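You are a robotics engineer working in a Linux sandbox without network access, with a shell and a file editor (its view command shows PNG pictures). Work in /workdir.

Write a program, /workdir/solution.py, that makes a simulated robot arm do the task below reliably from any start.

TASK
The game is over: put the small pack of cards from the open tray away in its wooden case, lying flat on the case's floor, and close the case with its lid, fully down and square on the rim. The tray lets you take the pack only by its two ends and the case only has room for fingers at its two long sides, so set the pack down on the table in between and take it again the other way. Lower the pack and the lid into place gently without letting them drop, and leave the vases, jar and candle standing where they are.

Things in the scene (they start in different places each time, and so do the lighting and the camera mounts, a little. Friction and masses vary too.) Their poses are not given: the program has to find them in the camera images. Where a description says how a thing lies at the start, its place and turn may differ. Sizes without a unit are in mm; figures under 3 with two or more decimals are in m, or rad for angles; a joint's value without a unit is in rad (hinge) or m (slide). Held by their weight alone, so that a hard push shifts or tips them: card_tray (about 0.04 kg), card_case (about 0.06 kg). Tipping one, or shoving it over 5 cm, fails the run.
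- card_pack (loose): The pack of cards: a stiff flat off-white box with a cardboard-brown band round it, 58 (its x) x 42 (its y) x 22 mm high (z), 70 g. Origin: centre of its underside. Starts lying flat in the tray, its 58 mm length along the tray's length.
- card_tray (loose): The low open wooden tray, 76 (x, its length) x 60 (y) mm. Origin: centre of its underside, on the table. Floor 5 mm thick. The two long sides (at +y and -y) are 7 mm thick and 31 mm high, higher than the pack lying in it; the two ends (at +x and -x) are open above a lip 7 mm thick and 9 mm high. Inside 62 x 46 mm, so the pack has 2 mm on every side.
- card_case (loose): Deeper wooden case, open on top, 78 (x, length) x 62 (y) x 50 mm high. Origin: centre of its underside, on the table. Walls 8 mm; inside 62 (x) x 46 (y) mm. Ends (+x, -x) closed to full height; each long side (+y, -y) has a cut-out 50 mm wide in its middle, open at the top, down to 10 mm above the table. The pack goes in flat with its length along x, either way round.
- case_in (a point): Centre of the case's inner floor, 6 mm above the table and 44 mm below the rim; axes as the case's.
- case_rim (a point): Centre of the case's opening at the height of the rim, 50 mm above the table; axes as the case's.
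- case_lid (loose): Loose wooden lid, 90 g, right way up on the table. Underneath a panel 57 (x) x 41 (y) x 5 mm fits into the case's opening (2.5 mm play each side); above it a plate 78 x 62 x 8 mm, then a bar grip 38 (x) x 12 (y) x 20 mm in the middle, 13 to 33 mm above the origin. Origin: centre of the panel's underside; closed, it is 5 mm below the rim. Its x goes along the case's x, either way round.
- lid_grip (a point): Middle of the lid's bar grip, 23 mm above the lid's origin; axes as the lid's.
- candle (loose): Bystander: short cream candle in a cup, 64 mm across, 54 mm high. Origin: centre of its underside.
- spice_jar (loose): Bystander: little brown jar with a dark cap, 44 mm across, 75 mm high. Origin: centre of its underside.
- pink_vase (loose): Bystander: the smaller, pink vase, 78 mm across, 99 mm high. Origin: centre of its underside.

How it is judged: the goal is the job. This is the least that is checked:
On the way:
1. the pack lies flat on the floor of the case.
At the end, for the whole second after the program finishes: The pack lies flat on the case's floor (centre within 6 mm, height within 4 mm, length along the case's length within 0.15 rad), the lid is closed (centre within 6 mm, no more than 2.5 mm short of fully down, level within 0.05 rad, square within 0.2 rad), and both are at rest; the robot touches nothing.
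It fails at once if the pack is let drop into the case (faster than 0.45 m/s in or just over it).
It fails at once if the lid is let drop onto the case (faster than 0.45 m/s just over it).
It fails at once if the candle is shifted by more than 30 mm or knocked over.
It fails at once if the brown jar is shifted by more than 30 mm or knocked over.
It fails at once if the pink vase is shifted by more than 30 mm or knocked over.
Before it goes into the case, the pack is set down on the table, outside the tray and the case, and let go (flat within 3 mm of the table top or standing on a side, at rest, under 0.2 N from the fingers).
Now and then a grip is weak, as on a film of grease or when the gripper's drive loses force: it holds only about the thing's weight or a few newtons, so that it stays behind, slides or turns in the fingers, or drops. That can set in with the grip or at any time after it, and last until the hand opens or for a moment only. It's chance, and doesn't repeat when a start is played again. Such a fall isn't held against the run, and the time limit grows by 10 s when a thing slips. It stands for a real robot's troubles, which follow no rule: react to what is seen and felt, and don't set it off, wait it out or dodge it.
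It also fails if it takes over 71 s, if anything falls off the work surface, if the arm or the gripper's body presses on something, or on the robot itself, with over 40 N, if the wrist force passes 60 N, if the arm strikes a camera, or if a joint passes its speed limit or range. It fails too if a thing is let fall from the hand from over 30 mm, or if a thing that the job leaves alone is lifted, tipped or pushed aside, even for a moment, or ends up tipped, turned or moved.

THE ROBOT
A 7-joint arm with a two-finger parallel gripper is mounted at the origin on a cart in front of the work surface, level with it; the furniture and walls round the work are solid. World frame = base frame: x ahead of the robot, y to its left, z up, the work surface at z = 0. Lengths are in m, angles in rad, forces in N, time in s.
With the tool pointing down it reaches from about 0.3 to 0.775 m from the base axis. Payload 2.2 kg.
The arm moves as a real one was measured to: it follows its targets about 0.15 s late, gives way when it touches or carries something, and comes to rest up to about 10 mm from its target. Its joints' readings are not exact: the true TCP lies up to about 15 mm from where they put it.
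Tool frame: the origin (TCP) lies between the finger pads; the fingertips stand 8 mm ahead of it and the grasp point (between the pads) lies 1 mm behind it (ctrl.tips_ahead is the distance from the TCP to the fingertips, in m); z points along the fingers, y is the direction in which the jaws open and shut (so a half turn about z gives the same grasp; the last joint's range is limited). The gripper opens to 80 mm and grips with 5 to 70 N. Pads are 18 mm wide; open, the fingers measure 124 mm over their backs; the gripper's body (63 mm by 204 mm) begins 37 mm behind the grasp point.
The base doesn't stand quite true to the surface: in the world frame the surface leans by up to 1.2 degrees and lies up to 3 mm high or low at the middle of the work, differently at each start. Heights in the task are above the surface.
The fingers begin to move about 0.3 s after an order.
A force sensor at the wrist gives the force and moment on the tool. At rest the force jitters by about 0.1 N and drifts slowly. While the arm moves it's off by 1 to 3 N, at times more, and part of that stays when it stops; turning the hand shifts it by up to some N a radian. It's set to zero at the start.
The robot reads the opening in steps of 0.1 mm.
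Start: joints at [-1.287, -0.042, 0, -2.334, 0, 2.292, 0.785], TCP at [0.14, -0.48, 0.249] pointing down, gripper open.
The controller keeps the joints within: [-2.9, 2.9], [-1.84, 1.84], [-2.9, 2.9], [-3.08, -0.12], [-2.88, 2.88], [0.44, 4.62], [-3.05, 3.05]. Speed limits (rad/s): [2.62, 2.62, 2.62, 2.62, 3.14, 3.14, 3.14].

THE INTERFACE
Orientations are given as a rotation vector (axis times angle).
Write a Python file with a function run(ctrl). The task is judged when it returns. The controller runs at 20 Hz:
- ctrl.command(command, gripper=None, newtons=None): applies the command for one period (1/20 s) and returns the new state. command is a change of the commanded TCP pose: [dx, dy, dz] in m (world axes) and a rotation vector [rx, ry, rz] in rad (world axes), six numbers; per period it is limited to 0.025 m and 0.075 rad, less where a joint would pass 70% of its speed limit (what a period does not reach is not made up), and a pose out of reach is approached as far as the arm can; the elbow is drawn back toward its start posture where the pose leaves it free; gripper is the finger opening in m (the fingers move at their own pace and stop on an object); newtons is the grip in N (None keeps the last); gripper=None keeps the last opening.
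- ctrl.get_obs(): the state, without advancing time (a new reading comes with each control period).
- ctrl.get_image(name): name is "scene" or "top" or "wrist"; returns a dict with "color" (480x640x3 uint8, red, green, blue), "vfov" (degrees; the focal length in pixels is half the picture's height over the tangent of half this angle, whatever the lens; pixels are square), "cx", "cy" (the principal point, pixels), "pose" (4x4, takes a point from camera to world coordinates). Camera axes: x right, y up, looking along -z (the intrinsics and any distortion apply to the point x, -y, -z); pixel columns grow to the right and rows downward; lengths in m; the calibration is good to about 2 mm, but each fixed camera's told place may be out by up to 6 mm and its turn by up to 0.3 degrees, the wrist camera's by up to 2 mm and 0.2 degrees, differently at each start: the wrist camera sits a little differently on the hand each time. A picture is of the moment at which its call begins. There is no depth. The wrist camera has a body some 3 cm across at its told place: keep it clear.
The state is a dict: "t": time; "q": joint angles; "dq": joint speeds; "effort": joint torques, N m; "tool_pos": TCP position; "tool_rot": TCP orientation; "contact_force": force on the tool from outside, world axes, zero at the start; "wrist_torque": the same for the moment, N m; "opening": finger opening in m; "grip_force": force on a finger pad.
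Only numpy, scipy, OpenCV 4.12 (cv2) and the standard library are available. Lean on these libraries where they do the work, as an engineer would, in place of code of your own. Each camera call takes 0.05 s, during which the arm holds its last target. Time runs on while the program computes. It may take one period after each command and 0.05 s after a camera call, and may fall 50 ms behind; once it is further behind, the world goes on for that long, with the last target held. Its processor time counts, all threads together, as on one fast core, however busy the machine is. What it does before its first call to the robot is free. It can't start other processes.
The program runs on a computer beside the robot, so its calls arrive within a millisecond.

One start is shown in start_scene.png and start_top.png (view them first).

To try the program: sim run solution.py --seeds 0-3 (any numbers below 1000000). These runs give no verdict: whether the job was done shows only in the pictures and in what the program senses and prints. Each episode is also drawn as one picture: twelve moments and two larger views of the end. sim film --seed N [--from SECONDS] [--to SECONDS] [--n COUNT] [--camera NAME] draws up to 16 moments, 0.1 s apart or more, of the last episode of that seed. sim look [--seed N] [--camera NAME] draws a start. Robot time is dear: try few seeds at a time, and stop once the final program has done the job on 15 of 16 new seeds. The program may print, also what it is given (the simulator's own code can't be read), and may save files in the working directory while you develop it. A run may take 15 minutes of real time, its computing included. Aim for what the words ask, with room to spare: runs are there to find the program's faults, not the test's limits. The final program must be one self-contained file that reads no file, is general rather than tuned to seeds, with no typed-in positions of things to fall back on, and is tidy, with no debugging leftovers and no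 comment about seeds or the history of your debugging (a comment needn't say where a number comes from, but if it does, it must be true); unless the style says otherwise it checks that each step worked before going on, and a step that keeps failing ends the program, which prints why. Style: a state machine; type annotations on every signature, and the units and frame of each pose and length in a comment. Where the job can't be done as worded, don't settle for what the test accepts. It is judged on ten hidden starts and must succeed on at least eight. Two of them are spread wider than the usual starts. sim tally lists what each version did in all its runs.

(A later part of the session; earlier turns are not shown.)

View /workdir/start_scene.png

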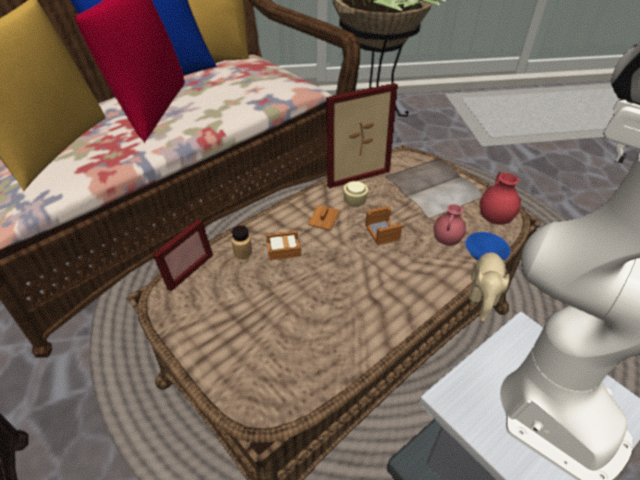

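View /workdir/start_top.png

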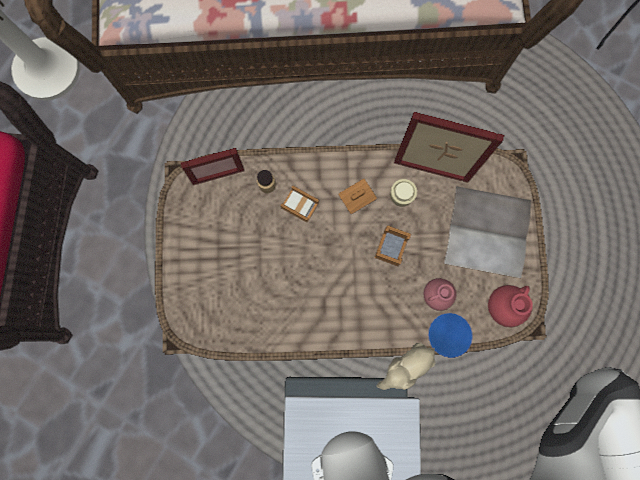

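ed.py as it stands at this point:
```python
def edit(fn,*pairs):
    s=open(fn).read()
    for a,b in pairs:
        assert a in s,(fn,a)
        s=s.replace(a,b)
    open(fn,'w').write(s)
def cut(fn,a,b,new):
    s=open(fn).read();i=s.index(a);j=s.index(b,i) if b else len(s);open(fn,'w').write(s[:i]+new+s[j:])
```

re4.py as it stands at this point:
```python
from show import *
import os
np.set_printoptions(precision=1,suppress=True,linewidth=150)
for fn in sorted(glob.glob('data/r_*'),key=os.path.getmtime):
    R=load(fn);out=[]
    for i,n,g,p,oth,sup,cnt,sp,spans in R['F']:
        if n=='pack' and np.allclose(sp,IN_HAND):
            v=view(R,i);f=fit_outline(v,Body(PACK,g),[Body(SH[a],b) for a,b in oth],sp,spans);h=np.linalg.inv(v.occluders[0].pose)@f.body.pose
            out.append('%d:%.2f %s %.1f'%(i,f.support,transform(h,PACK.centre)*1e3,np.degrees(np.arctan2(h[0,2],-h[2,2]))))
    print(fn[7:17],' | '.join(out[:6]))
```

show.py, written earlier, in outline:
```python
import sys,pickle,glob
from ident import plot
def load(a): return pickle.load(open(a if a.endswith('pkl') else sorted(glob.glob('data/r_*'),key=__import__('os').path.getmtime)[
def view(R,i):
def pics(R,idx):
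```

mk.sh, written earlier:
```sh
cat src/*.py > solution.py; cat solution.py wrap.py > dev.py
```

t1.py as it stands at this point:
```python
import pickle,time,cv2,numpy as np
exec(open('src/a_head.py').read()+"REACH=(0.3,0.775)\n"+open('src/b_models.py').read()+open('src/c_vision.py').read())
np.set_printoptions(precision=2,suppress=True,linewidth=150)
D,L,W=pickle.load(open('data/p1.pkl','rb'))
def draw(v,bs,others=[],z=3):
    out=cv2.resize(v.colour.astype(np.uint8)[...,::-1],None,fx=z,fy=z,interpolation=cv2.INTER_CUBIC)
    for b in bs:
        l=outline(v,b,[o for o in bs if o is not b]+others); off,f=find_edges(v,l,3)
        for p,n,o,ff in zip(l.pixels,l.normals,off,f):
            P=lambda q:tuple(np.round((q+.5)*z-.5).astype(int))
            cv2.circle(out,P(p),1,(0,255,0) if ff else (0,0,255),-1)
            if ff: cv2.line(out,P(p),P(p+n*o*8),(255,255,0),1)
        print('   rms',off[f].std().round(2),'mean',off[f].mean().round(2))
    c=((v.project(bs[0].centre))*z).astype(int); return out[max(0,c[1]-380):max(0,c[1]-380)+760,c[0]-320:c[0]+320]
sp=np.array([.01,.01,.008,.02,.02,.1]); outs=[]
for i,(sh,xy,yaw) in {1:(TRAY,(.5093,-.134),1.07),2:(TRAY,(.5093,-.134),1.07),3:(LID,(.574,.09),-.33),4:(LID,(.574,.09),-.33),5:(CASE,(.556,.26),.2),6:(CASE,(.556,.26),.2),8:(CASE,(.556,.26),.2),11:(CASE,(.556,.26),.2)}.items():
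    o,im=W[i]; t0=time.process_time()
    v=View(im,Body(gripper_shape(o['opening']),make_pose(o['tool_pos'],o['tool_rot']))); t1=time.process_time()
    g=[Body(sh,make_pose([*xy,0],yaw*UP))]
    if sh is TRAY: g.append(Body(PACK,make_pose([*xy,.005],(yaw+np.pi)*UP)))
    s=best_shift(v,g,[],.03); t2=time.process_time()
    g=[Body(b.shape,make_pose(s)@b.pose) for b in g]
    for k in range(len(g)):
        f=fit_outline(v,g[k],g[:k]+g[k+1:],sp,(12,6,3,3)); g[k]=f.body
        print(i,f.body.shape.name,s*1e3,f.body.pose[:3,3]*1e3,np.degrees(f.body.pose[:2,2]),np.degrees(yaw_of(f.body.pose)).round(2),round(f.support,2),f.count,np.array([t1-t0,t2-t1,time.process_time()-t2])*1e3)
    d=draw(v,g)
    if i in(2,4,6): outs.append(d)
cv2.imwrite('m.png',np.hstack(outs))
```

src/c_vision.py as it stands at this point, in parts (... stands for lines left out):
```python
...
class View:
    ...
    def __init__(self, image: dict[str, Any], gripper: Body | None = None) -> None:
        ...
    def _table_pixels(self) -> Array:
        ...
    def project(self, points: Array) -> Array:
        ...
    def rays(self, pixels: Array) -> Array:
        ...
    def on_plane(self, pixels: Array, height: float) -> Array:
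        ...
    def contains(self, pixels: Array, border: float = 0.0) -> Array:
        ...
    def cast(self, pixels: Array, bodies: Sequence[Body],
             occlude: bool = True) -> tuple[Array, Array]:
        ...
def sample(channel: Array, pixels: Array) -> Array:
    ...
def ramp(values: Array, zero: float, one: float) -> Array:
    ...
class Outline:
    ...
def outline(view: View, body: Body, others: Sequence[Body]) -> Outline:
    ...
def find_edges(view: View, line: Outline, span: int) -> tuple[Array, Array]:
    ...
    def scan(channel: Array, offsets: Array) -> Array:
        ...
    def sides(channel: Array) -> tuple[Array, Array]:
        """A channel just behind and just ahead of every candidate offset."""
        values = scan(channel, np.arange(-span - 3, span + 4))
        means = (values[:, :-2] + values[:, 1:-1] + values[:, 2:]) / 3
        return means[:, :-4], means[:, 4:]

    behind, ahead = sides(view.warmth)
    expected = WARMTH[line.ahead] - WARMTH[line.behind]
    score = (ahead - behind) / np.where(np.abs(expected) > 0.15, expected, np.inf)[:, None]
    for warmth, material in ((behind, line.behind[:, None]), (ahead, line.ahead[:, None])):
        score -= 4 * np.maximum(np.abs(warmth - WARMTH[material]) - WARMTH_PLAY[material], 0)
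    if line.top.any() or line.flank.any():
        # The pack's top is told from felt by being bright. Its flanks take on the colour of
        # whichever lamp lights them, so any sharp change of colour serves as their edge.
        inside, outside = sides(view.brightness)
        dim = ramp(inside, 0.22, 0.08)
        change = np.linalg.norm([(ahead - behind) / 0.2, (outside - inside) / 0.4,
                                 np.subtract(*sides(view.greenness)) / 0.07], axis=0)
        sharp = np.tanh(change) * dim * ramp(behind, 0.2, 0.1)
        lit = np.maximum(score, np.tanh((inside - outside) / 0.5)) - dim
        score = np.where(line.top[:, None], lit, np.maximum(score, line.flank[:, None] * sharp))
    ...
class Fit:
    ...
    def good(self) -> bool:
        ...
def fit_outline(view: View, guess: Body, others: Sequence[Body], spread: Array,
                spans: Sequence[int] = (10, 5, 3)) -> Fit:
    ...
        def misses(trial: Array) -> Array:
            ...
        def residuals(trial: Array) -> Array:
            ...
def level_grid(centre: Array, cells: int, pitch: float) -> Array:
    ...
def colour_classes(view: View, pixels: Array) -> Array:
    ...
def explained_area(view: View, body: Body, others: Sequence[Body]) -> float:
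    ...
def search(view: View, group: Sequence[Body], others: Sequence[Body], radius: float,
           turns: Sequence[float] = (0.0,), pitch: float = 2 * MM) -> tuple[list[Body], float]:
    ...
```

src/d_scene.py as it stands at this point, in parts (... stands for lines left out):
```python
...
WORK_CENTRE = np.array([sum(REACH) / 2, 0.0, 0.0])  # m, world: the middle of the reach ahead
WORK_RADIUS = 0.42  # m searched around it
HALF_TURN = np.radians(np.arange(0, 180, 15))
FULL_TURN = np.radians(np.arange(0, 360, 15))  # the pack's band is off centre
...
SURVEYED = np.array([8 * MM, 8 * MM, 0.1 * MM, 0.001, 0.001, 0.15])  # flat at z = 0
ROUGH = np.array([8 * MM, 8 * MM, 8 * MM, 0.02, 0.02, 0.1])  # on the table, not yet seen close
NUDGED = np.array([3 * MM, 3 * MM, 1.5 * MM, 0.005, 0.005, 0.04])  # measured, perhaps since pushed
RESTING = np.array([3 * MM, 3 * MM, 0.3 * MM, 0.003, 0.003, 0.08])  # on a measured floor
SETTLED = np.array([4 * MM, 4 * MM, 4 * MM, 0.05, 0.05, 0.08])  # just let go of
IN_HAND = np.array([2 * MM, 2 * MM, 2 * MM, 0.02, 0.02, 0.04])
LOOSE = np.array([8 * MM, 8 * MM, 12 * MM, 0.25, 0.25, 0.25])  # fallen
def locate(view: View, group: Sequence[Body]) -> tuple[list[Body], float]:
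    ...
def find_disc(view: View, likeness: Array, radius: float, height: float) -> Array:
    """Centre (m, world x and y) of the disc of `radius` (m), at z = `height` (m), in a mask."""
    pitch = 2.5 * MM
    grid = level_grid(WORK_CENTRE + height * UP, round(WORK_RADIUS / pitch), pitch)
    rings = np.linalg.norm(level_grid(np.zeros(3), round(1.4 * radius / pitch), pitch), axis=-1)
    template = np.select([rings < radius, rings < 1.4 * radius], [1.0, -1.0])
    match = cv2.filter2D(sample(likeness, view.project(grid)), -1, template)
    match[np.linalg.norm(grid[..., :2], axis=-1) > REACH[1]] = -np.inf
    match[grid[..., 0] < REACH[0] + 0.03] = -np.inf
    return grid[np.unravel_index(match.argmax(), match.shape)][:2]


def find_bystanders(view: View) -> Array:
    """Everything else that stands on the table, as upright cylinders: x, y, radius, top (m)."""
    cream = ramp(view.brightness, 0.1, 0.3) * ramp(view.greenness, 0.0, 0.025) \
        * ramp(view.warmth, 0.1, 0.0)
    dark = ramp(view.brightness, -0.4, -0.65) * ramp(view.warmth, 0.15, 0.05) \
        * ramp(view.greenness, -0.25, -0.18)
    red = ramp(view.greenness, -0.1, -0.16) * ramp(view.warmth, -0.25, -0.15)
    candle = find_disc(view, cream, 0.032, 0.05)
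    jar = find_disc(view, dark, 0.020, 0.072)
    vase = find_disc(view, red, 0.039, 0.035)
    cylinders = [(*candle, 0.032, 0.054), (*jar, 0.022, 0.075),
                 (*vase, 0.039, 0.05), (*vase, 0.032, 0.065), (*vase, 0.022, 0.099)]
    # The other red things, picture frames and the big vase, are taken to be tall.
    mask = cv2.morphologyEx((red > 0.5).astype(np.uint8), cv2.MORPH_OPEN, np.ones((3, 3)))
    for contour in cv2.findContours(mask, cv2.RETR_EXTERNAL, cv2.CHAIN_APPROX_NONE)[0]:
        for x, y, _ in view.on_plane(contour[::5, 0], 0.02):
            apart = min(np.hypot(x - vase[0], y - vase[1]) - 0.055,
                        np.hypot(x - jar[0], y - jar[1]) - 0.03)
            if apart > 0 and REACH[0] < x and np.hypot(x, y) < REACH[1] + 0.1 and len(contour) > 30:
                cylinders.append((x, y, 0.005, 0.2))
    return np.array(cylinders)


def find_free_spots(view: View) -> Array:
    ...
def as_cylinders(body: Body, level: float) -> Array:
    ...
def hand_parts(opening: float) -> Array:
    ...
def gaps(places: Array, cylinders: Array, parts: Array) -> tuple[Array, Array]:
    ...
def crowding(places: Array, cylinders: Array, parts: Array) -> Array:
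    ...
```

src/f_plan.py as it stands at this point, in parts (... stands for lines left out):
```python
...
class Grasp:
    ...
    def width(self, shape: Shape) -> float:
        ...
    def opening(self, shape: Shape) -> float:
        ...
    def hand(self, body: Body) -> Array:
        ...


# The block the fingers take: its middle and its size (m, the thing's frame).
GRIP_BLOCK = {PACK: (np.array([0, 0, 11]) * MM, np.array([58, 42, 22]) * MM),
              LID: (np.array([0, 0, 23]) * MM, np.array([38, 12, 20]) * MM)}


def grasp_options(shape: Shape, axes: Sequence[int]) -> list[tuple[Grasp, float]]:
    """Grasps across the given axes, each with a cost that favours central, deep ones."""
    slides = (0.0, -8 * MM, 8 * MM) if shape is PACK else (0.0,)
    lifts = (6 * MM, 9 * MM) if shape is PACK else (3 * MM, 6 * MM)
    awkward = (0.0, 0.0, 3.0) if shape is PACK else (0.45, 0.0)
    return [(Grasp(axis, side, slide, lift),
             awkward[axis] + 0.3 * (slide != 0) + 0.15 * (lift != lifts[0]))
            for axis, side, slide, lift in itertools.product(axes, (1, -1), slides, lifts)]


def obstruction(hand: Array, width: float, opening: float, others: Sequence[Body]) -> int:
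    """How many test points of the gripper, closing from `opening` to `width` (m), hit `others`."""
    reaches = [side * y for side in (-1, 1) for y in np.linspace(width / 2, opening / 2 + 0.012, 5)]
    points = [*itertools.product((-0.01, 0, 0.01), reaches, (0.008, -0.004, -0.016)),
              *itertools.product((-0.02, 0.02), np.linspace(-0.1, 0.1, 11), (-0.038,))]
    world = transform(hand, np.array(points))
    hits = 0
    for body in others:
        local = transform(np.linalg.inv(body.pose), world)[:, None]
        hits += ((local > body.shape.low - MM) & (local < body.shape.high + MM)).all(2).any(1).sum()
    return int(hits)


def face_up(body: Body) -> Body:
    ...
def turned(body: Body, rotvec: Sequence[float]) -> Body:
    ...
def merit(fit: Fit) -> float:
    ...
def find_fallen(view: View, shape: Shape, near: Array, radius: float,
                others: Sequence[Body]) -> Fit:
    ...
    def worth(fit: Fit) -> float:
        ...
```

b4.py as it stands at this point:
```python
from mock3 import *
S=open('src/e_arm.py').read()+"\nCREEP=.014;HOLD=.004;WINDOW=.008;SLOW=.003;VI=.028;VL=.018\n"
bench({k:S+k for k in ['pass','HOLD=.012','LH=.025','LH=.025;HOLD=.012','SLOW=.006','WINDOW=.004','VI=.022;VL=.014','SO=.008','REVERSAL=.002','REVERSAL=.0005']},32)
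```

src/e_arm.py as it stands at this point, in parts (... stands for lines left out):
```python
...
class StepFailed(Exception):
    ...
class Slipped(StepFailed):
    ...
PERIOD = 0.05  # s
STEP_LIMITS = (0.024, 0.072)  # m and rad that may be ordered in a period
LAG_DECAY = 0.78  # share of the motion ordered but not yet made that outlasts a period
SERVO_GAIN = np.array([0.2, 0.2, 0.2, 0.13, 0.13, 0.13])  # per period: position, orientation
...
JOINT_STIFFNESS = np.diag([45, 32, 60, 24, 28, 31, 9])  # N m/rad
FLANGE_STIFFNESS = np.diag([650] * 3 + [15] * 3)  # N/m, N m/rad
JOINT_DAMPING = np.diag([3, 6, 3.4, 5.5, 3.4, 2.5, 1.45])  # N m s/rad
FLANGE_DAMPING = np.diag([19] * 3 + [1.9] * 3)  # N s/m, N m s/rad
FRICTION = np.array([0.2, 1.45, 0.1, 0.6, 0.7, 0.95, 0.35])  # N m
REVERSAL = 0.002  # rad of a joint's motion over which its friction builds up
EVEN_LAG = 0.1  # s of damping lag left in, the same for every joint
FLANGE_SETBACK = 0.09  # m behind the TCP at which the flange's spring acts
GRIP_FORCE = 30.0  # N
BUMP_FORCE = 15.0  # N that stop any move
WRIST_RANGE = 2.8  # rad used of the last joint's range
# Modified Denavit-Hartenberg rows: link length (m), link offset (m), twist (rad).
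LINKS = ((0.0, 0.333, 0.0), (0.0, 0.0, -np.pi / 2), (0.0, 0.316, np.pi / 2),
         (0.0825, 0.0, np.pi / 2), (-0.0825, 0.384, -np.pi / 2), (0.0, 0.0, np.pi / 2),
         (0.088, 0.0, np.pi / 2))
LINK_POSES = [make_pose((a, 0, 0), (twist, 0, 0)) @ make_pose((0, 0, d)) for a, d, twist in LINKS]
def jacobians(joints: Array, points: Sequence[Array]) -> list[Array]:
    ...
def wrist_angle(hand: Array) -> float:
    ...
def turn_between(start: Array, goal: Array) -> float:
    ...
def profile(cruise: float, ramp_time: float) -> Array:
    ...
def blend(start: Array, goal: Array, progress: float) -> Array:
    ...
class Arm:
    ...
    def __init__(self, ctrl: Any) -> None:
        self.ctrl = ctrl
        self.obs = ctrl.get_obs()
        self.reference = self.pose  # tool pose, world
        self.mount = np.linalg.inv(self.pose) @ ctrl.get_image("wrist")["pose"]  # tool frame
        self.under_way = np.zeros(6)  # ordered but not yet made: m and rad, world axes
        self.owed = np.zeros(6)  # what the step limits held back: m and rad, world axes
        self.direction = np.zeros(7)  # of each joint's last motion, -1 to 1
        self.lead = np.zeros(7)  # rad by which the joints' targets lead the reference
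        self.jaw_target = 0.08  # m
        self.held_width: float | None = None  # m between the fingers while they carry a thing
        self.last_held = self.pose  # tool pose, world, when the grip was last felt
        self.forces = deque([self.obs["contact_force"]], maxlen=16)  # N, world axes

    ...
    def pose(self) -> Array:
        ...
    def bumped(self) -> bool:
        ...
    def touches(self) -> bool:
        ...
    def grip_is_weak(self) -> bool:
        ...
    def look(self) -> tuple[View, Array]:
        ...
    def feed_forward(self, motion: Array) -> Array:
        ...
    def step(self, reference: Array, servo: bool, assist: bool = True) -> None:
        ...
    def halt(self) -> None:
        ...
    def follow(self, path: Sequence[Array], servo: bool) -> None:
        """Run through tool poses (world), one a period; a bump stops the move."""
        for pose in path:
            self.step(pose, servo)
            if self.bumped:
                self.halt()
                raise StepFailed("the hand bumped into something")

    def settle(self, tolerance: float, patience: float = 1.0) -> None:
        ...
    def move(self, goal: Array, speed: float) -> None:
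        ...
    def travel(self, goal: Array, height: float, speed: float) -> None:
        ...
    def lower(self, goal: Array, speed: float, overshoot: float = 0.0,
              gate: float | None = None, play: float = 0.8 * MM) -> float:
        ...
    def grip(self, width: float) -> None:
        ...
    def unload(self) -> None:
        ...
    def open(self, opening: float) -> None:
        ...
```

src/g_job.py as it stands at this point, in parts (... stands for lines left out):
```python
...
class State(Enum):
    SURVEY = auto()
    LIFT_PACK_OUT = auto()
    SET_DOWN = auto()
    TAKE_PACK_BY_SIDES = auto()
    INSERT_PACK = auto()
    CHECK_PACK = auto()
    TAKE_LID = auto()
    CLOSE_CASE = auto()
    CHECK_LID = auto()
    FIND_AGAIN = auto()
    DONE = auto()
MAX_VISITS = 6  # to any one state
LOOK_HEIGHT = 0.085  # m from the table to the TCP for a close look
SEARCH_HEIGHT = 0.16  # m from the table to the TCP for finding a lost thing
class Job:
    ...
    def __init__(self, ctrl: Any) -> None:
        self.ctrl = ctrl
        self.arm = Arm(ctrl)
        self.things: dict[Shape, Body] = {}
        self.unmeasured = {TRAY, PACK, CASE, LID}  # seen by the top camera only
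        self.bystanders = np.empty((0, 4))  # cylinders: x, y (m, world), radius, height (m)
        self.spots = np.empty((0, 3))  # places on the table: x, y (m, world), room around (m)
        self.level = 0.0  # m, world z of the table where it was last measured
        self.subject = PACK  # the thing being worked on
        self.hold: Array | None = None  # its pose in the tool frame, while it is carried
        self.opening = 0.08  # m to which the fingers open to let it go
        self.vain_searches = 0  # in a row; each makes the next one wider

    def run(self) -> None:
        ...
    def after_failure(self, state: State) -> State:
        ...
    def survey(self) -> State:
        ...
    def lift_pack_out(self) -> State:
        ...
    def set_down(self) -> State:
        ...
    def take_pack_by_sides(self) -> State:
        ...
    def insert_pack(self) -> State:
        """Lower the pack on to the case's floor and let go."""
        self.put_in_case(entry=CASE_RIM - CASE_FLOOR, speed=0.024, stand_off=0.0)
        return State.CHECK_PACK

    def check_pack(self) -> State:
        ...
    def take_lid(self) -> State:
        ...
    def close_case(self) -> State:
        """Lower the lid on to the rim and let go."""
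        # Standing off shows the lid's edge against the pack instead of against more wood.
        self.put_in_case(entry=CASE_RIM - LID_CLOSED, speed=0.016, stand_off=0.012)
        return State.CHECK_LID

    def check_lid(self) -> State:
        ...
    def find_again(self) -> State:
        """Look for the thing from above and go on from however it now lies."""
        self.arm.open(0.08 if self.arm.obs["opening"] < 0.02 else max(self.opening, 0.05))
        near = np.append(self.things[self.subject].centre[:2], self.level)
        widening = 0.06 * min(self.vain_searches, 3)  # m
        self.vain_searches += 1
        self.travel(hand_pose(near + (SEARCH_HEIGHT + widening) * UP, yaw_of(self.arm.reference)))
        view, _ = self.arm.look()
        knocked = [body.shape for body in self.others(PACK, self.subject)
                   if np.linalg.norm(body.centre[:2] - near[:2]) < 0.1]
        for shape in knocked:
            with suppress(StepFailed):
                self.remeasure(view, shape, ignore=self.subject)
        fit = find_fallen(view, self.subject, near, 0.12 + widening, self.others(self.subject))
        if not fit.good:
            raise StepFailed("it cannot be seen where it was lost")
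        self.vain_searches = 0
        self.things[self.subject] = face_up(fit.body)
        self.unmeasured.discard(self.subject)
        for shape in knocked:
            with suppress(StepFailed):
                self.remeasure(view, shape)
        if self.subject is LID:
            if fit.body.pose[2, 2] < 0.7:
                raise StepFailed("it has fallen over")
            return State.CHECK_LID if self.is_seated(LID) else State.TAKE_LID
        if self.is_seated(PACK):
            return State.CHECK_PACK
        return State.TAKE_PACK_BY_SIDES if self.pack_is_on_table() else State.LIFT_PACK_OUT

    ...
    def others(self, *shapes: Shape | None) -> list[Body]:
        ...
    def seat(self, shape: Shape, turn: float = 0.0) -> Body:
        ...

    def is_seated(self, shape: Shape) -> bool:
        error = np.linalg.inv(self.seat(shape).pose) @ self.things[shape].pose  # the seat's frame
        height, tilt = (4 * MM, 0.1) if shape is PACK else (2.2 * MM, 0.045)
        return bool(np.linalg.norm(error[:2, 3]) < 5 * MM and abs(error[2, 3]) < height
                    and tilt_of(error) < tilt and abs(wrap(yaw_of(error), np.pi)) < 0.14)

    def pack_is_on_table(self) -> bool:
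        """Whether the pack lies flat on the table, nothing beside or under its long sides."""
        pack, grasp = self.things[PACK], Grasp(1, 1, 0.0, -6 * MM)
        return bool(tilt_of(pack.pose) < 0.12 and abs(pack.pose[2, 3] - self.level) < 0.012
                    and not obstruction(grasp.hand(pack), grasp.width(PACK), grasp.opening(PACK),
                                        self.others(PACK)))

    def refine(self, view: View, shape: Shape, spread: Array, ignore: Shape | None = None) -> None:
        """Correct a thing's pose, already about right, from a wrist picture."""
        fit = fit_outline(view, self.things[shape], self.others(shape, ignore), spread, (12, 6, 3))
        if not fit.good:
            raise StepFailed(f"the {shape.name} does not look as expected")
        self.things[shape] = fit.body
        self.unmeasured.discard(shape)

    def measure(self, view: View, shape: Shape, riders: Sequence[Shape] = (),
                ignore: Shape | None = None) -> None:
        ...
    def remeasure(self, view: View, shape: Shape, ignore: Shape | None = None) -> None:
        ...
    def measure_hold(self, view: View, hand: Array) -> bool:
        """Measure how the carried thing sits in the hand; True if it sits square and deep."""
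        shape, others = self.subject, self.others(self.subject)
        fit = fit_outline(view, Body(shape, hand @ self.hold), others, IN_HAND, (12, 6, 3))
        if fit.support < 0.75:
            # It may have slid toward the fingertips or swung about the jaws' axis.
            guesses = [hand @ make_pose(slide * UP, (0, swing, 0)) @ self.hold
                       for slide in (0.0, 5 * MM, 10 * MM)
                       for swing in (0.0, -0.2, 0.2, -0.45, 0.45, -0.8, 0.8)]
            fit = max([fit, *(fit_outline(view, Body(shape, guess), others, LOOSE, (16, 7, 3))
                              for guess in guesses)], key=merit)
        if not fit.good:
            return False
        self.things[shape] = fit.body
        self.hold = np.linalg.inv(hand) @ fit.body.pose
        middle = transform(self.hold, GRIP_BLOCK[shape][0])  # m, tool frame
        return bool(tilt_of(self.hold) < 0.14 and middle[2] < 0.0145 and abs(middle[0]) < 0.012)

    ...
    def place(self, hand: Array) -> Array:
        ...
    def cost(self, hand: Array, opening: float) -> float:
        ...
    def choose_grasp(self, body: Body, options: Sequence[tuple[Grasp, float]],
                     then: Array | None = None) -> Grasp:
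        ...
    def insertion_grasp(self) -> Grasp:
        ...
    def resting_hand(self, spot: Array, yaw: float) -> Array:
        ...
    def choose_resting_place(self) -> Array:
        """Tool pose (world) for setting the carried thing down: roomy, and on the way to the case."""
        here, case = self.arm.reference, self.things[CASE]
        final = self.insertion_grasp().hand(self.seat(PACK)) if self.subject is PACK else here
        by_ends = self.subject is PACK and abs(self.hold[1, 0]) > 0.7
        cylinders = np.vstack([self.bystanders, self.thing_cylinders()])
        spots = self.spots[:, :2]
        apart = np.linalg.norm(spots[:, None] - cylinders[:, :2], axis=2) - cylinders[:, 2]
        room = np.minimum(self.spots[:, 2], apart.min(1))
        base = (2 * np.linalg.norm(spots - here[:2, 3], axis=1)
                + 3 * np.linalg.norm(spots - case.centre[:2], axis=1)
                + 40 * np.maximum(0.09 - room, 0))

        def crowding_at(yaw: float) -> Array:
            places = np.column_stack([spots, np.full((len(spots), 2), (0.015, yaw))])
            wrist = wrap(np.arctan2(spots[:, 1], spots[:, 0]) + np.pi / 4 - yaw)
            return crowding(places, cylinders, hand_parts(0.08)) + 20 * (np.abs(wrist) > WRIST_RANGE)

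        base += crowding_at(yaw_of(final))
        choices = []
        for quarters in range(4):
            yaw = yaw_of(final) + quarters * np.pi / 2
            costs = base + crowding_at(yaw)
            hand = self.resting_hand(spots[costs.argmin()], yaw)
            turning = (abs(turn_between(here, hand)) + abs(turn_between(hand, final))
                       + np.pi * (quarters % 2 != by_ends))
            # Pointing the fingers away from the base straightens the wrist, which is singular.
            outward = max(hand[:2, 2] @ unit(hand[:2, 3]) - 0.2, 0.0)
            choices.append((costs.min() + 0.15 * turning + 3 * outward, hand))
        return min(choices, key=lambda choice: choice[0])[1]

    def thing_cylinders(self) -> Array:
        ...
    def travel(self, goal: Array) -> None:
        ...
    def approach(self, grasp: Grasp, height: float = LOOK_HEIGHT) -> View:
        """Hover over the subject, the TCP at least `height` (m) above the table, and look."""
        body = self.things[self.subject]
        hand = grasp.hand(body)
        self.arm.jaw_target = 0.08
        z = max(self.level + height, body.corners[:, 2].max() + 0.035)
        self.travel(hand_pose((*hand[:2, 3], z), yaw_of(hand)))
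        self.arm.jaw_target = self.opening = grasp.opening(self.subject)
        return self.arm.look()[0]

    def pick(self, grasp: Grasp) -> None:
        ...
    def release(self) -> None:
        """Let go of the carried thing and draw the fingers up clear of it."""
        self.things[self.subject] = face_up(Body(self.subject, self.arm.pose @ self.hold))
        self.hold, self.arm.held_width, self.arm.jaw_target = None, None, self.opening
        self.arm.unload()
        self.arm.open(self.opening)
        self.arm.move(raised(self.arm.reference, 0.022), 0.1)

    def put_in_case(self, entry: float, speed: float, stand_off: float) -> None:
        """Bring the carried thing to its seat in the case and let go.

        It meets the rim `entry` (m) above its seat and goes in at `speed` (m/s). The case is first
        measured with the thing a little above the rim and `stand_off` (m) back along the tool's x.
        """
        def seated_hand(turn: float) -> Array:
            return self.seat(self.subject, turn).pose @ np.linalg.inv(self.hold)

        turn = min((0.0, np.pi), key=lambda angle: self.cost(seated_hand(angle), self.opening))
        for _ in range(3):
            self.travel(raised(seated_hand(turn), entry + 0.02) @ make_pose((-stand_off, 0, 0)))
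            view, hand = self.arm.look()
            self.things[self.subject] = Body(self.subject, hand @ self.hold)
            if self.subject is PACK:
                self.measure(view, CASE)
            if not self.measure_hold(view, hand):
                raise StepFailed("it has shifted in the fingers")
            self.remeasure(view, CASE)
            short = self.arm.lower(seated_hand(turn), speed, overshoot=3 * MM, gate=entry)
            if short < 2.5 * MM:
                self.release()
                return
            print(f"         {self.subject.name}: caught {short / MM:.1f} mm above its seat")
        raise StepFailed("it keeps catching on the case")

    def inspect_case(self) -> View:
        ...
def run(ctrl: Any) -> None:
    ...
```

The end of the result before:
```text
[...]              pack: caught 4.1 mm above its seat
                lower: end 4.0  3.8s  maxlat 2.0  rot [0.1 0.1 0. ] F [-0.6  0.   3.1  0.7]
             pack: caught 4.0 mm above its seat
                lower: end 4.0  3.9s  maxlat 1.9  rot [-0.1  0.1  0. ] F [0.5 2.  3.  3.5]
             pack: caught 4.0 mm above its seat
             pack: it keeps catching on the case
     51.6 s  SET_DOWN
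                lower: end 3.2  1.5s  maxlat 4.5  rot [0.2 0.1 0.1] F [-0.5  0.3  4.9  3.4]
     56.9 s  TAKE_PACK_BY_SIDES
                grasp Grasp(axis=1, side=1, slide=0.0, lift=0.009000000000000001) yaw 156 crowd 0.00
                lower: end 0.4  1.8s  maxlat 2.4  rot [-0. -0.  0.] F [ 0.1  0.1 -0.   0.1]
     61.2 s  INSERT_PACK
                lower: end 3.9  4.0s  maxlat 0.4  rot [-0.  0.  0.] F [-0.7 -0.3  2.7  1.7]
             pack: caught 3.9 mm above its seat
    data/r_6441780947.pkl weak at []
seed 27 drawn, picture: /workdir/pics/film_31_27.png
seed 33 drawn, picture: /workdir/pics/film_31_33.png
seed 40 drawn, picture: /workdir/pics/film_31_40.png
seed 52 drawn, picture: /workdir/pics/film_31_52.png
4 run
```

```bash
cd /workdir; python3 show.py data/r_6441780947.pkl "[1,4,5,12,13,14]" 34 45; cp m2.png m3.png; cp m.png m4.png; python3 show.py data/r_6427231296.pkl "[7,8]" 20 32;  python3 -c "
import cv2,numpy as np,pickle
cv2.imwrite('m2.png',np.vstack([cv2.imread('m3.png'),cv2.imread('m2.png')]))
R=pickle.load(open('data/r_6427231296.pkl','rb'));a=cv2.imread('m.png')
z=lambda im:cv2.resize(im['color'][250:346,390:486,::-1],(320,320),interpolation=cv2.INTER_CUBIC)
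a[:320,1280:]=np.hstack([z(R['I'][1][1]),z(R['end'])])
cv2.imwrite('m.png',np.vstack([cv2.imread('m4.png'),a]))"; sim film --seed 52 --from 39 --to 41 --n 4 --camera scene;  sim film --seed 52 --from 39.5 --to 40.5 --n 2 --camera top
```

View /workdir/m.png

View /workdir/m2.png

```text
picture: /workdir/pics/part_1_52.png
picture: /workdir/pics/part_2_52.png
```

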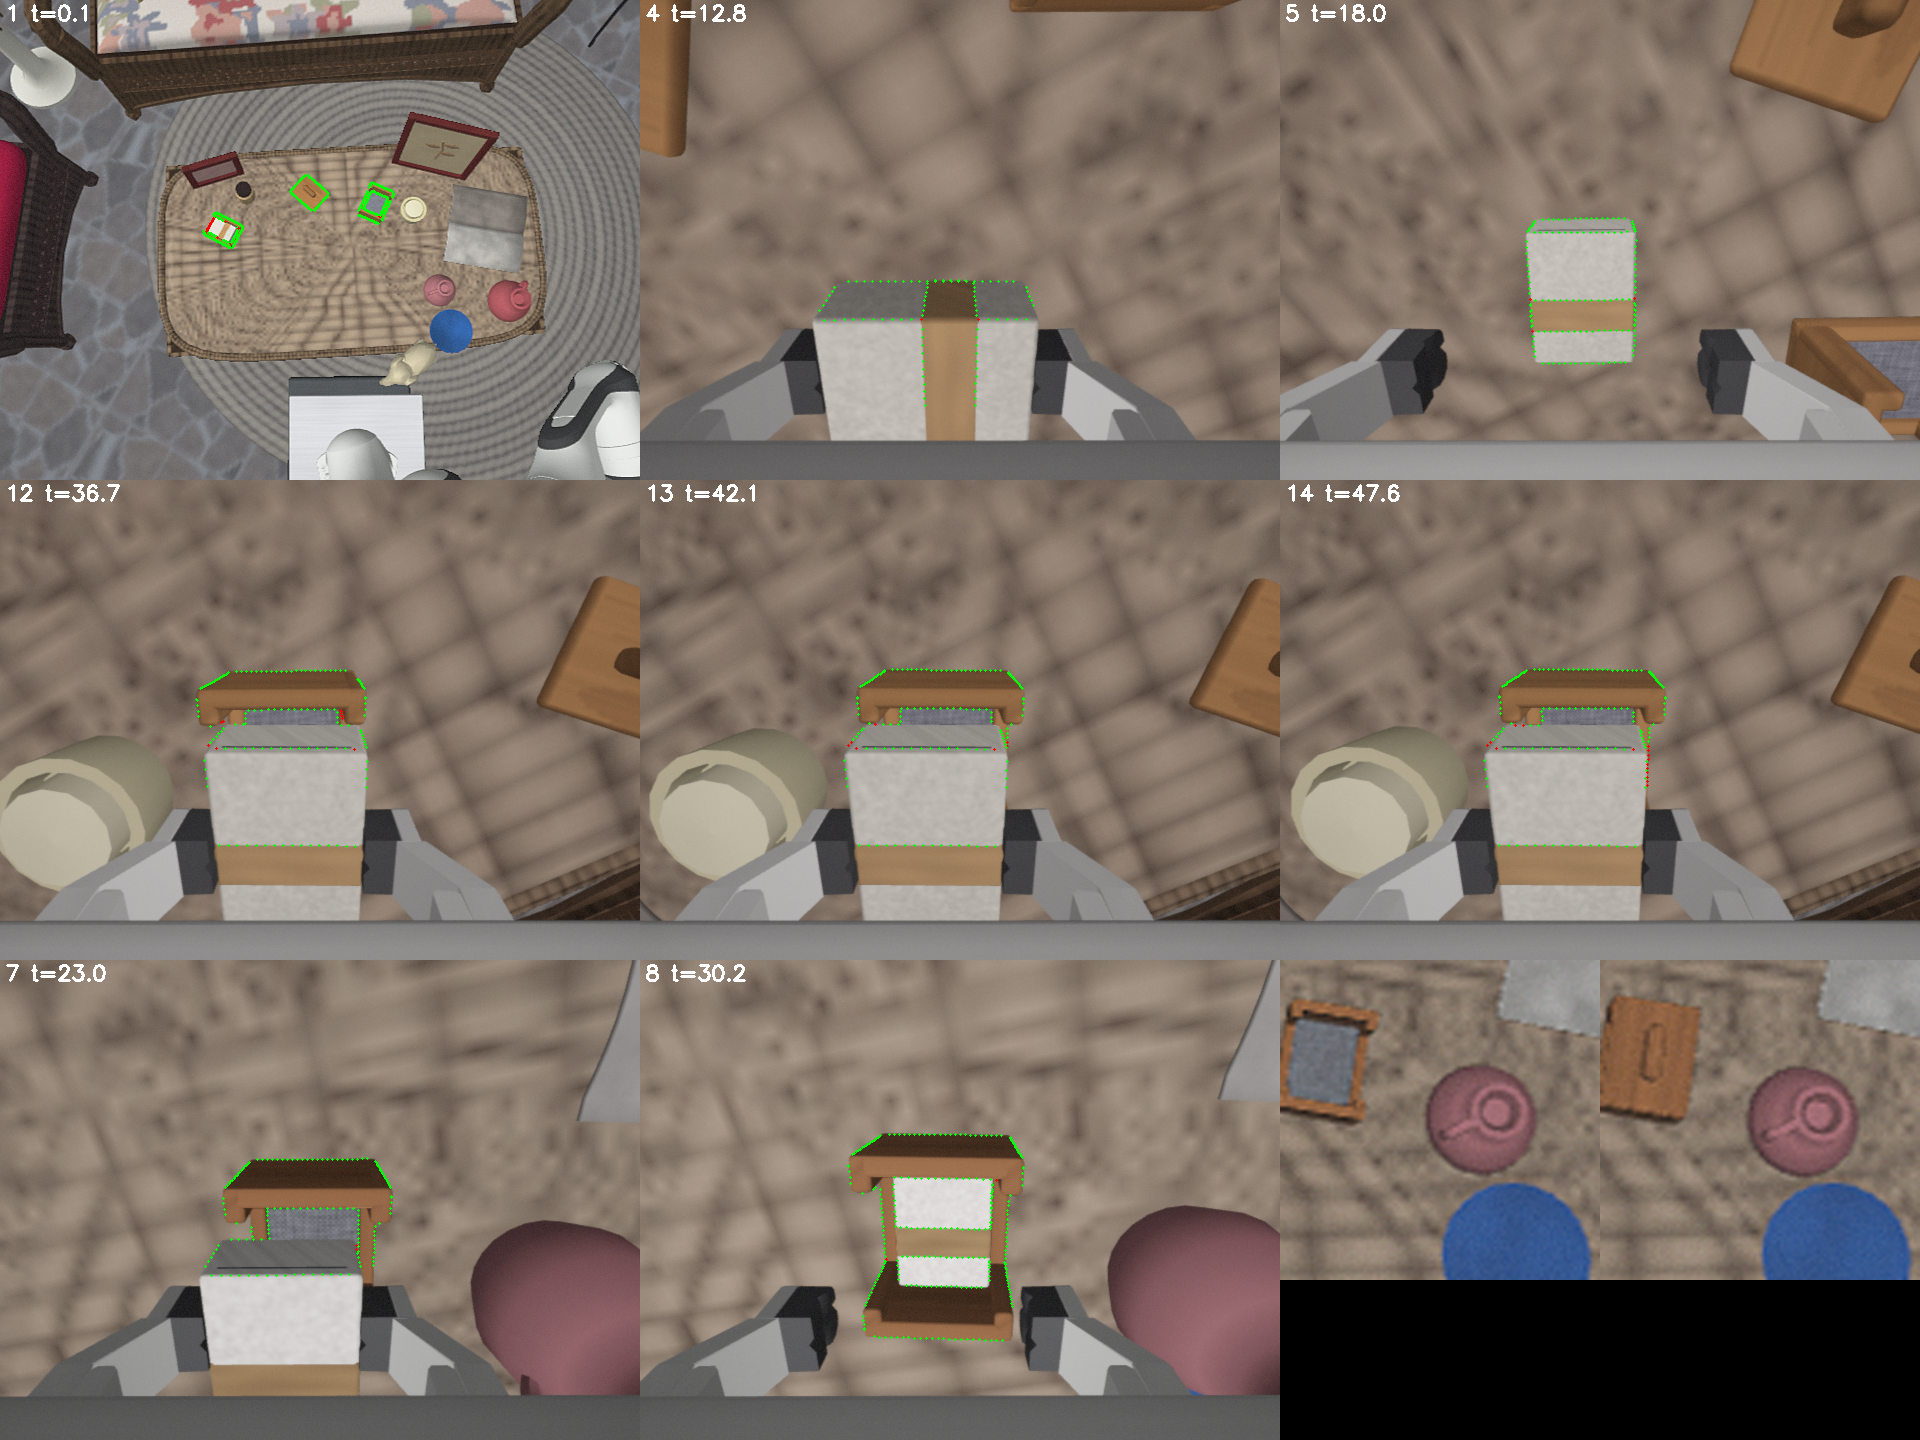

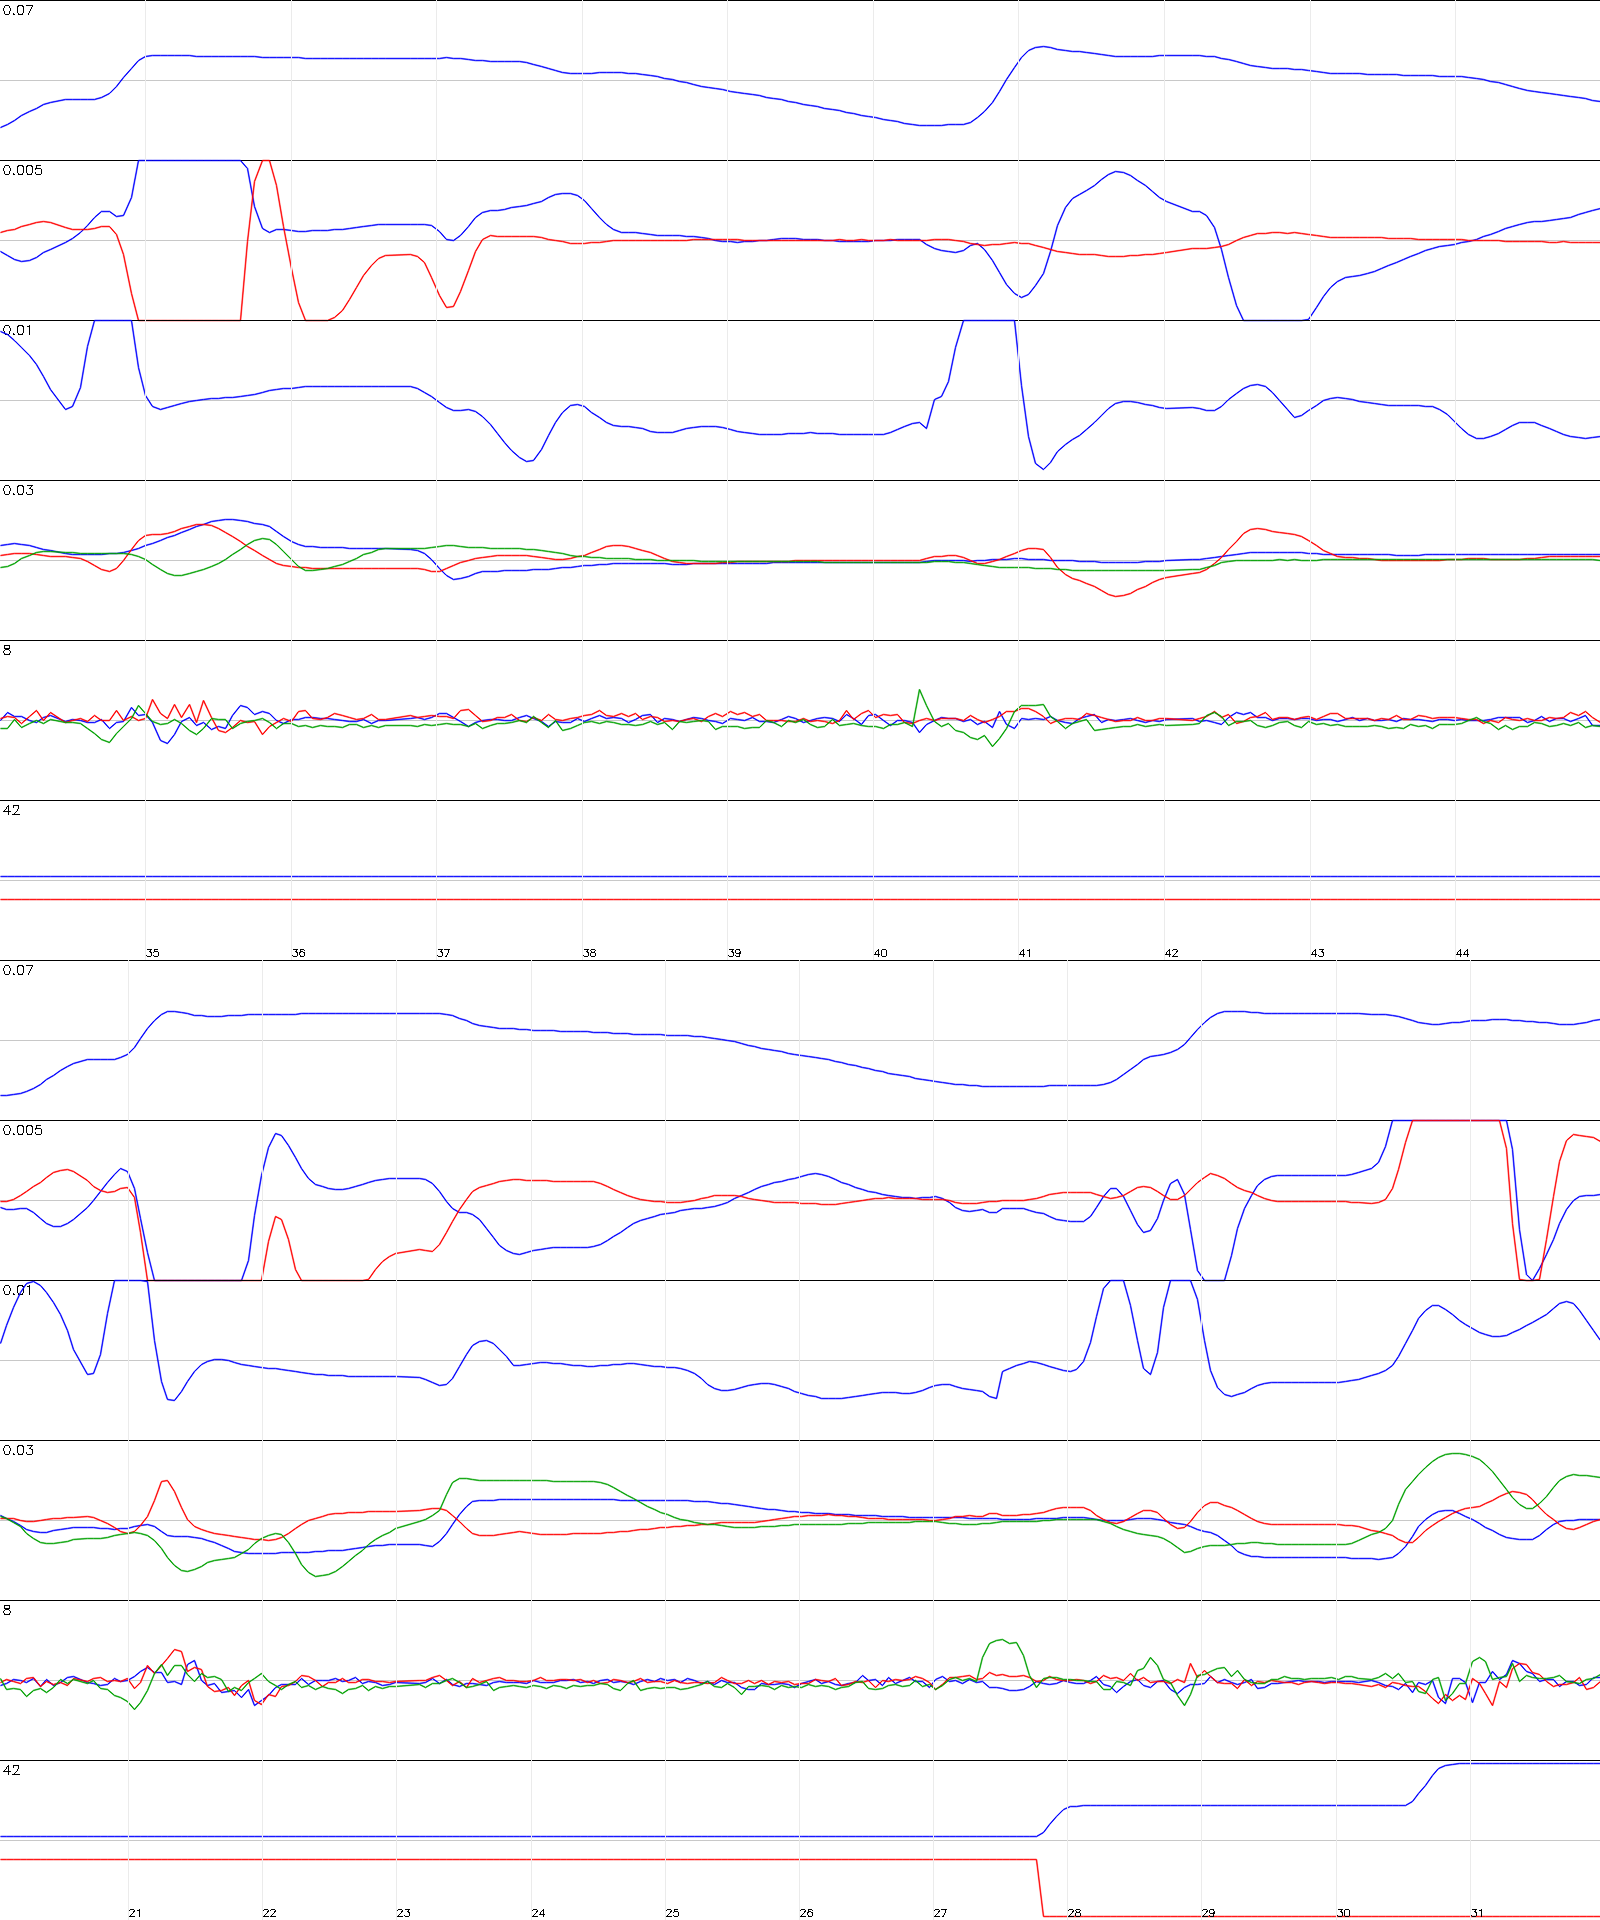

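```bash
cd /workdir; python3 - <<'E'
from ed import *
edit('src/c_vision.py',("""        lit = np.maximum(score, np.tanh((inside - outside) / 0.5)) - dim
""","""        # A crease is a lasting step in brightness, unlike the thin dark line of the box's flap.
        beyond = scan(view.brightness, np.arange(2 - span, span + 8))
        brightest = np.lib.stride_tricks.sliding_window_view(beyond, 6, axis=1).max(2)
        drop = inside - np.where(line.crease[:, None], np.maximum(outside, brightest), outside)
        lit = np.maximum(score, np.tanh(drop / 0.5)) - dim
"""))
edit('src/d_scene.py',("> REACH[1]] = -np.inf","> REACH[1] + 0.08] = -np.inf"),("(*vase, 0.032, 0.065), (*vase, 0.022, 0.099)]","(*vase, 0.033, 0.085), (*vase, 0.022, 0.099)]"))
cut('src/f_plan.py',"def grasp_options","def obstruction",'''def grasp_options(shape: Shape, axes: Sequence[int]) -> list[tuple[Grasp, float]]:
    """Grasps across the given axes, each with a cost that favours central, deep ones."""
    # For each axis: its cost, and the slides (mm) that the tray or the case leaves room for.
    ways = ({0: (0.0, (0, -7, 7)), 1: (0.0, (0, -6, 6, -11, 11)), 2: (3.0, (0,))} if shape is PACK
            else {0: (0.45, (0,)), 1: (0.0, (0,))})
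    deep = 6 * MM if shape is PACK else 3 * MM
    return [(Grasp(axis, side, slide * MM, deep + higher * MM),
             ways[axis][0] + 0.04 * abs(slide) + 0.05 * higher)
            for axis in axes for side, slide, higher in itertools.product((1, -1), ways[axis][1], (0, 3))]


''')
edit('src/e_arm.py',("""            self.step(pose, servo)
            if self.bumped:
""","""            heading = pose[:3, 3] - self.reference[:3, 3]
            self.step(pose, servo)
            if self.bumped and self.forces[-1] @ heading < 0:
"""))
cut('src/g_job.py',"    def pack_is_on_table","    def refine",'''    def pack_is_on_table(self) -> bool:
        """Whether the pack lies flat on the table with room for fingers at its long sides."""
        pack, grasp, others = self.things[PACK], Grasp(1, 1, 0.0, 6 * MM), self.others(PACK)
        nearest = min(np.linalg.norm((body.centre - pack.centre)[:2]) for body in others)
        return bool(tilt_of(pack.pose) < 0.12 and abs(pack.pose[2, 3] - self.level) < 0.012
                    and nearest > 0.045
                    and not obstruction(grasp.hand(pack), grasp.width(PACK), grasp.opening(PACK), others))

''')
edit('src/g_job.py',("abs(middle[0]) < 0.012","abs(middle[0]) < 0.0145"),("else (2.2 * MM, 0.045)","else (3 * MM, 0.045)"),
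("        self.arm.open(0.08 if self.arm.obs[\"opening\"] < 0.02 else max(self.opening, 0.05))\n","        self.arm.open(self.opening)\n        self.arm.jaw_target = WIDE_OPEN\n"),
("self.arm.jaw_target = 0.08","self.arm.jaw_target = WIDE_OPEN"),("self.opening = 0.08","self.opening = WIDE_OPEN"),("hand_parts(0.08)","hand_parts(WIDE_OPEN)"),
("            if short < 2.5 * MM:\n","            if short < near_enough:\n"),
("speed=0.024, stand_off=0.0)","speed=0.024, stand_off=0.0,\n                         near_enough=0.014)"),
("        self.put_in_case(entry=CASE_RIM - CASE_FLOOR","        # Deep in the case only the floor can stop it: early, if it has slid in the fingers.\n        self.put_in_case(entry=CASE_RIM - CASE_FLOOR"),
("speed=0.016, stand_off=0.012)","speed=0.016, stand_off=0.012,\n                         near_enough=0.003)"),
("speed: float, stand_off: float) -> None:","speed: float, stand_off: float, near_enough: float) -> None:"),
("back along the tool's x.\n","back along the tool's x.\n        If it is stopped more than `near_enough` (m) above its seat, it is raised and tried again.\n"),
("""        base += crowding_at(yaw_of(final))
        choices = []
""","""        crowded = [crowding_at(yaw_of(final) + quarters * np.pi / 2) for quarters in range(4)]
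        choices = []
"""),("""            yaw = yaw_of(final) + quarters * np.pi / 2
            costs = base + crowding_at(yaw)
            hand = self.resting_hand(spots[costs.argmin()], yaw)
            turning = (abs(turn_between(here, hand)) + abs(turn_between(hand, final))
                       + np.pi * (quarters % 2 != by_ends))
""","""            crosswise = quarters % 2 != by_ends  # it would lie across the case's direction
            regrasp = np.minimum(crowded[1], crowded[3]) if crosswise else crowded[0]
            costs = base + crowded[quarters] + regrasp
            hand = self.resting_hand(spots[costs.argmin()], yaw_of(final) + quarters * np.pi / 2)
            turning = abs(turn_between(here, hand)) + abs(turn_between(hand, final)) + np.pi * crosswise
"""))
edit('src/e_arm.py',("self.jaw_target = 0.08  # m","self.jaw_target = WIDE_OPEN  # m"),("GRIP_FORCE = 30.0","WIDE_OPEN = 0.08  # m between the fingers\nGRIP_FORCE = 30.0"))
E
sh mk.sh; OMP_NUM_THREADS=1 python3 re4.py | cut -c1-230 | tail -9; python3 - <<'E'
from show import *
np.set_printoptions(precision=1,suppress=True)
R=load('data/r_6441780947.pkl');g=[f for f in R['F'] if f[0]==11][0]
for i in (11,12):
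  v=view(R,i);H=v.occluders[0].pose;G=H@np.linalg.inv(view(R,11).occluders[0].pose)@g[2]
  f=fit_outline(v,Body(PACK,G),[Body(SH[a],b) for a,b in [f for f in R['F'] if f[0]==i and f[1]=='pack'][0][4]],IN_HAND,(12,6,3));h=np.linalg.inv(H)@f.body.pose
  print(transform(np.linalg.inv(H)@G,PACK.centre)*1e3,transform(h,PACK.centre)*1e3,np.degrees(tilt_of(h)),f.support,f.count)
E
```

```text
6017072374 3:0.99 [-1.1 -0.4  5.8] 0.3 | 4:0.99 [-1.1 -0.3  5.4] 0.8 | 6:1.00 [-0.4 -0.5  6. ] 0.2 | 7:0.91 [-0.3 -0.4  6. ] -0.1
6149984836 3:0.99 [-1.8  1.   5.4] 0.1 | 4:1.00 [-1.7  1.1  5.4] 0.0 | 6:1.00 [-1.   0.9  6. ] 0.3 | 7:1.00 [-0.9  0.9  6. ] 0.3
6160236734 3:0.99 [ 0.3 -0.6  5.7] 0.3 | 4:1.00 [ 0.2 -0.6  5.7] 0.4 | 6:1.00 [ 1.9 -0.7  4.7] -0.2 | 7:1.00 [ 1.9 -0.7  4.8] -0.2 | 9:1.00 [ 0.2 -0.7  5.5] -0.1 | 10:0.99 [ 0.2 -0.7  5.5] -0.1
6168842263 3:0.97 [-1.2 -1.   5.6] -0.1 | 4:0.99 [-1.1 -0.9  5.5] 0.0 | 6:1.00 [-0.6 -1.1  6. ] 0.0 | 10:0.31 [ 4.9 -1.2  0.6] 85.3 | 11:0.98 [ 6.8 -1.  27. ] 85.9 | 14:1.00 [-2.  -1.   4.2] -0.0
6174540106 3:0.99 [-1.1 -0.4  5.8] 0.3 | 4:0.99 [-1.1 -0.4  5.6] 0.6 | 8:1.00 [-1.4 -0.5  7. ] 0.2 | 9:0.94 [-0.8 -0.5 17.5] -4.7 | 10:1.00 [-0.8 -0.3 17.5] -4.9 | 12:1.00 [-0.3 -0.5  6.2] 0.2
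6424943567 3:0.99 [5.5 0.4 7.6] 0.4 | 4:0.99 [5.6 0.4 7.5] 0.4 | 6:1.00 [-1.1  0.3  6.2] 0.1 | 7:1.00 [-1.1  0.4  6.1] 0.0
6427231296 3:0.99 [-1.5 -1.   5.9] 0.4 | 4:0.99 [-1.4 -1.   5.7] 0.5 | 6:1.00 [-9.2 -1.1  5.9] 0.3 | 7:0.94 [-9.  -1.   5.7] 0.3
6432889266 3:1.00 [-2.1  1.4  5.6] 0.3 | 4:1.00 [-2.   1.3  5.5] 0.3 | 6:1.00 [-1.5  1.3  6.2] -0.0 | 7:1.00 [-1.5  1.2  6.2] 0.0
6441780947 3:0.96 [-1.6  0.1  5.4] -0.8 | 4:0.98 [-1.6  0.1  5.5] -1.2 | 8:1.00 [ 0.9 -0.2  6.1] -0.4 | 9:1.00 [ 1.2 -0.   6.1] -0.6 | 11:1.00 [1.2 0.  9.3] -0.4 | 12:1.00 [1.2 0.  9.4] -0.2
[0.7 0.  9.4] [1.2 0.  9.3] 0.3834910749037705 1.0 68
[0.7 0.  9.4] [1.2 0.  9.4] 0.3781001440803315 1.0 56
```

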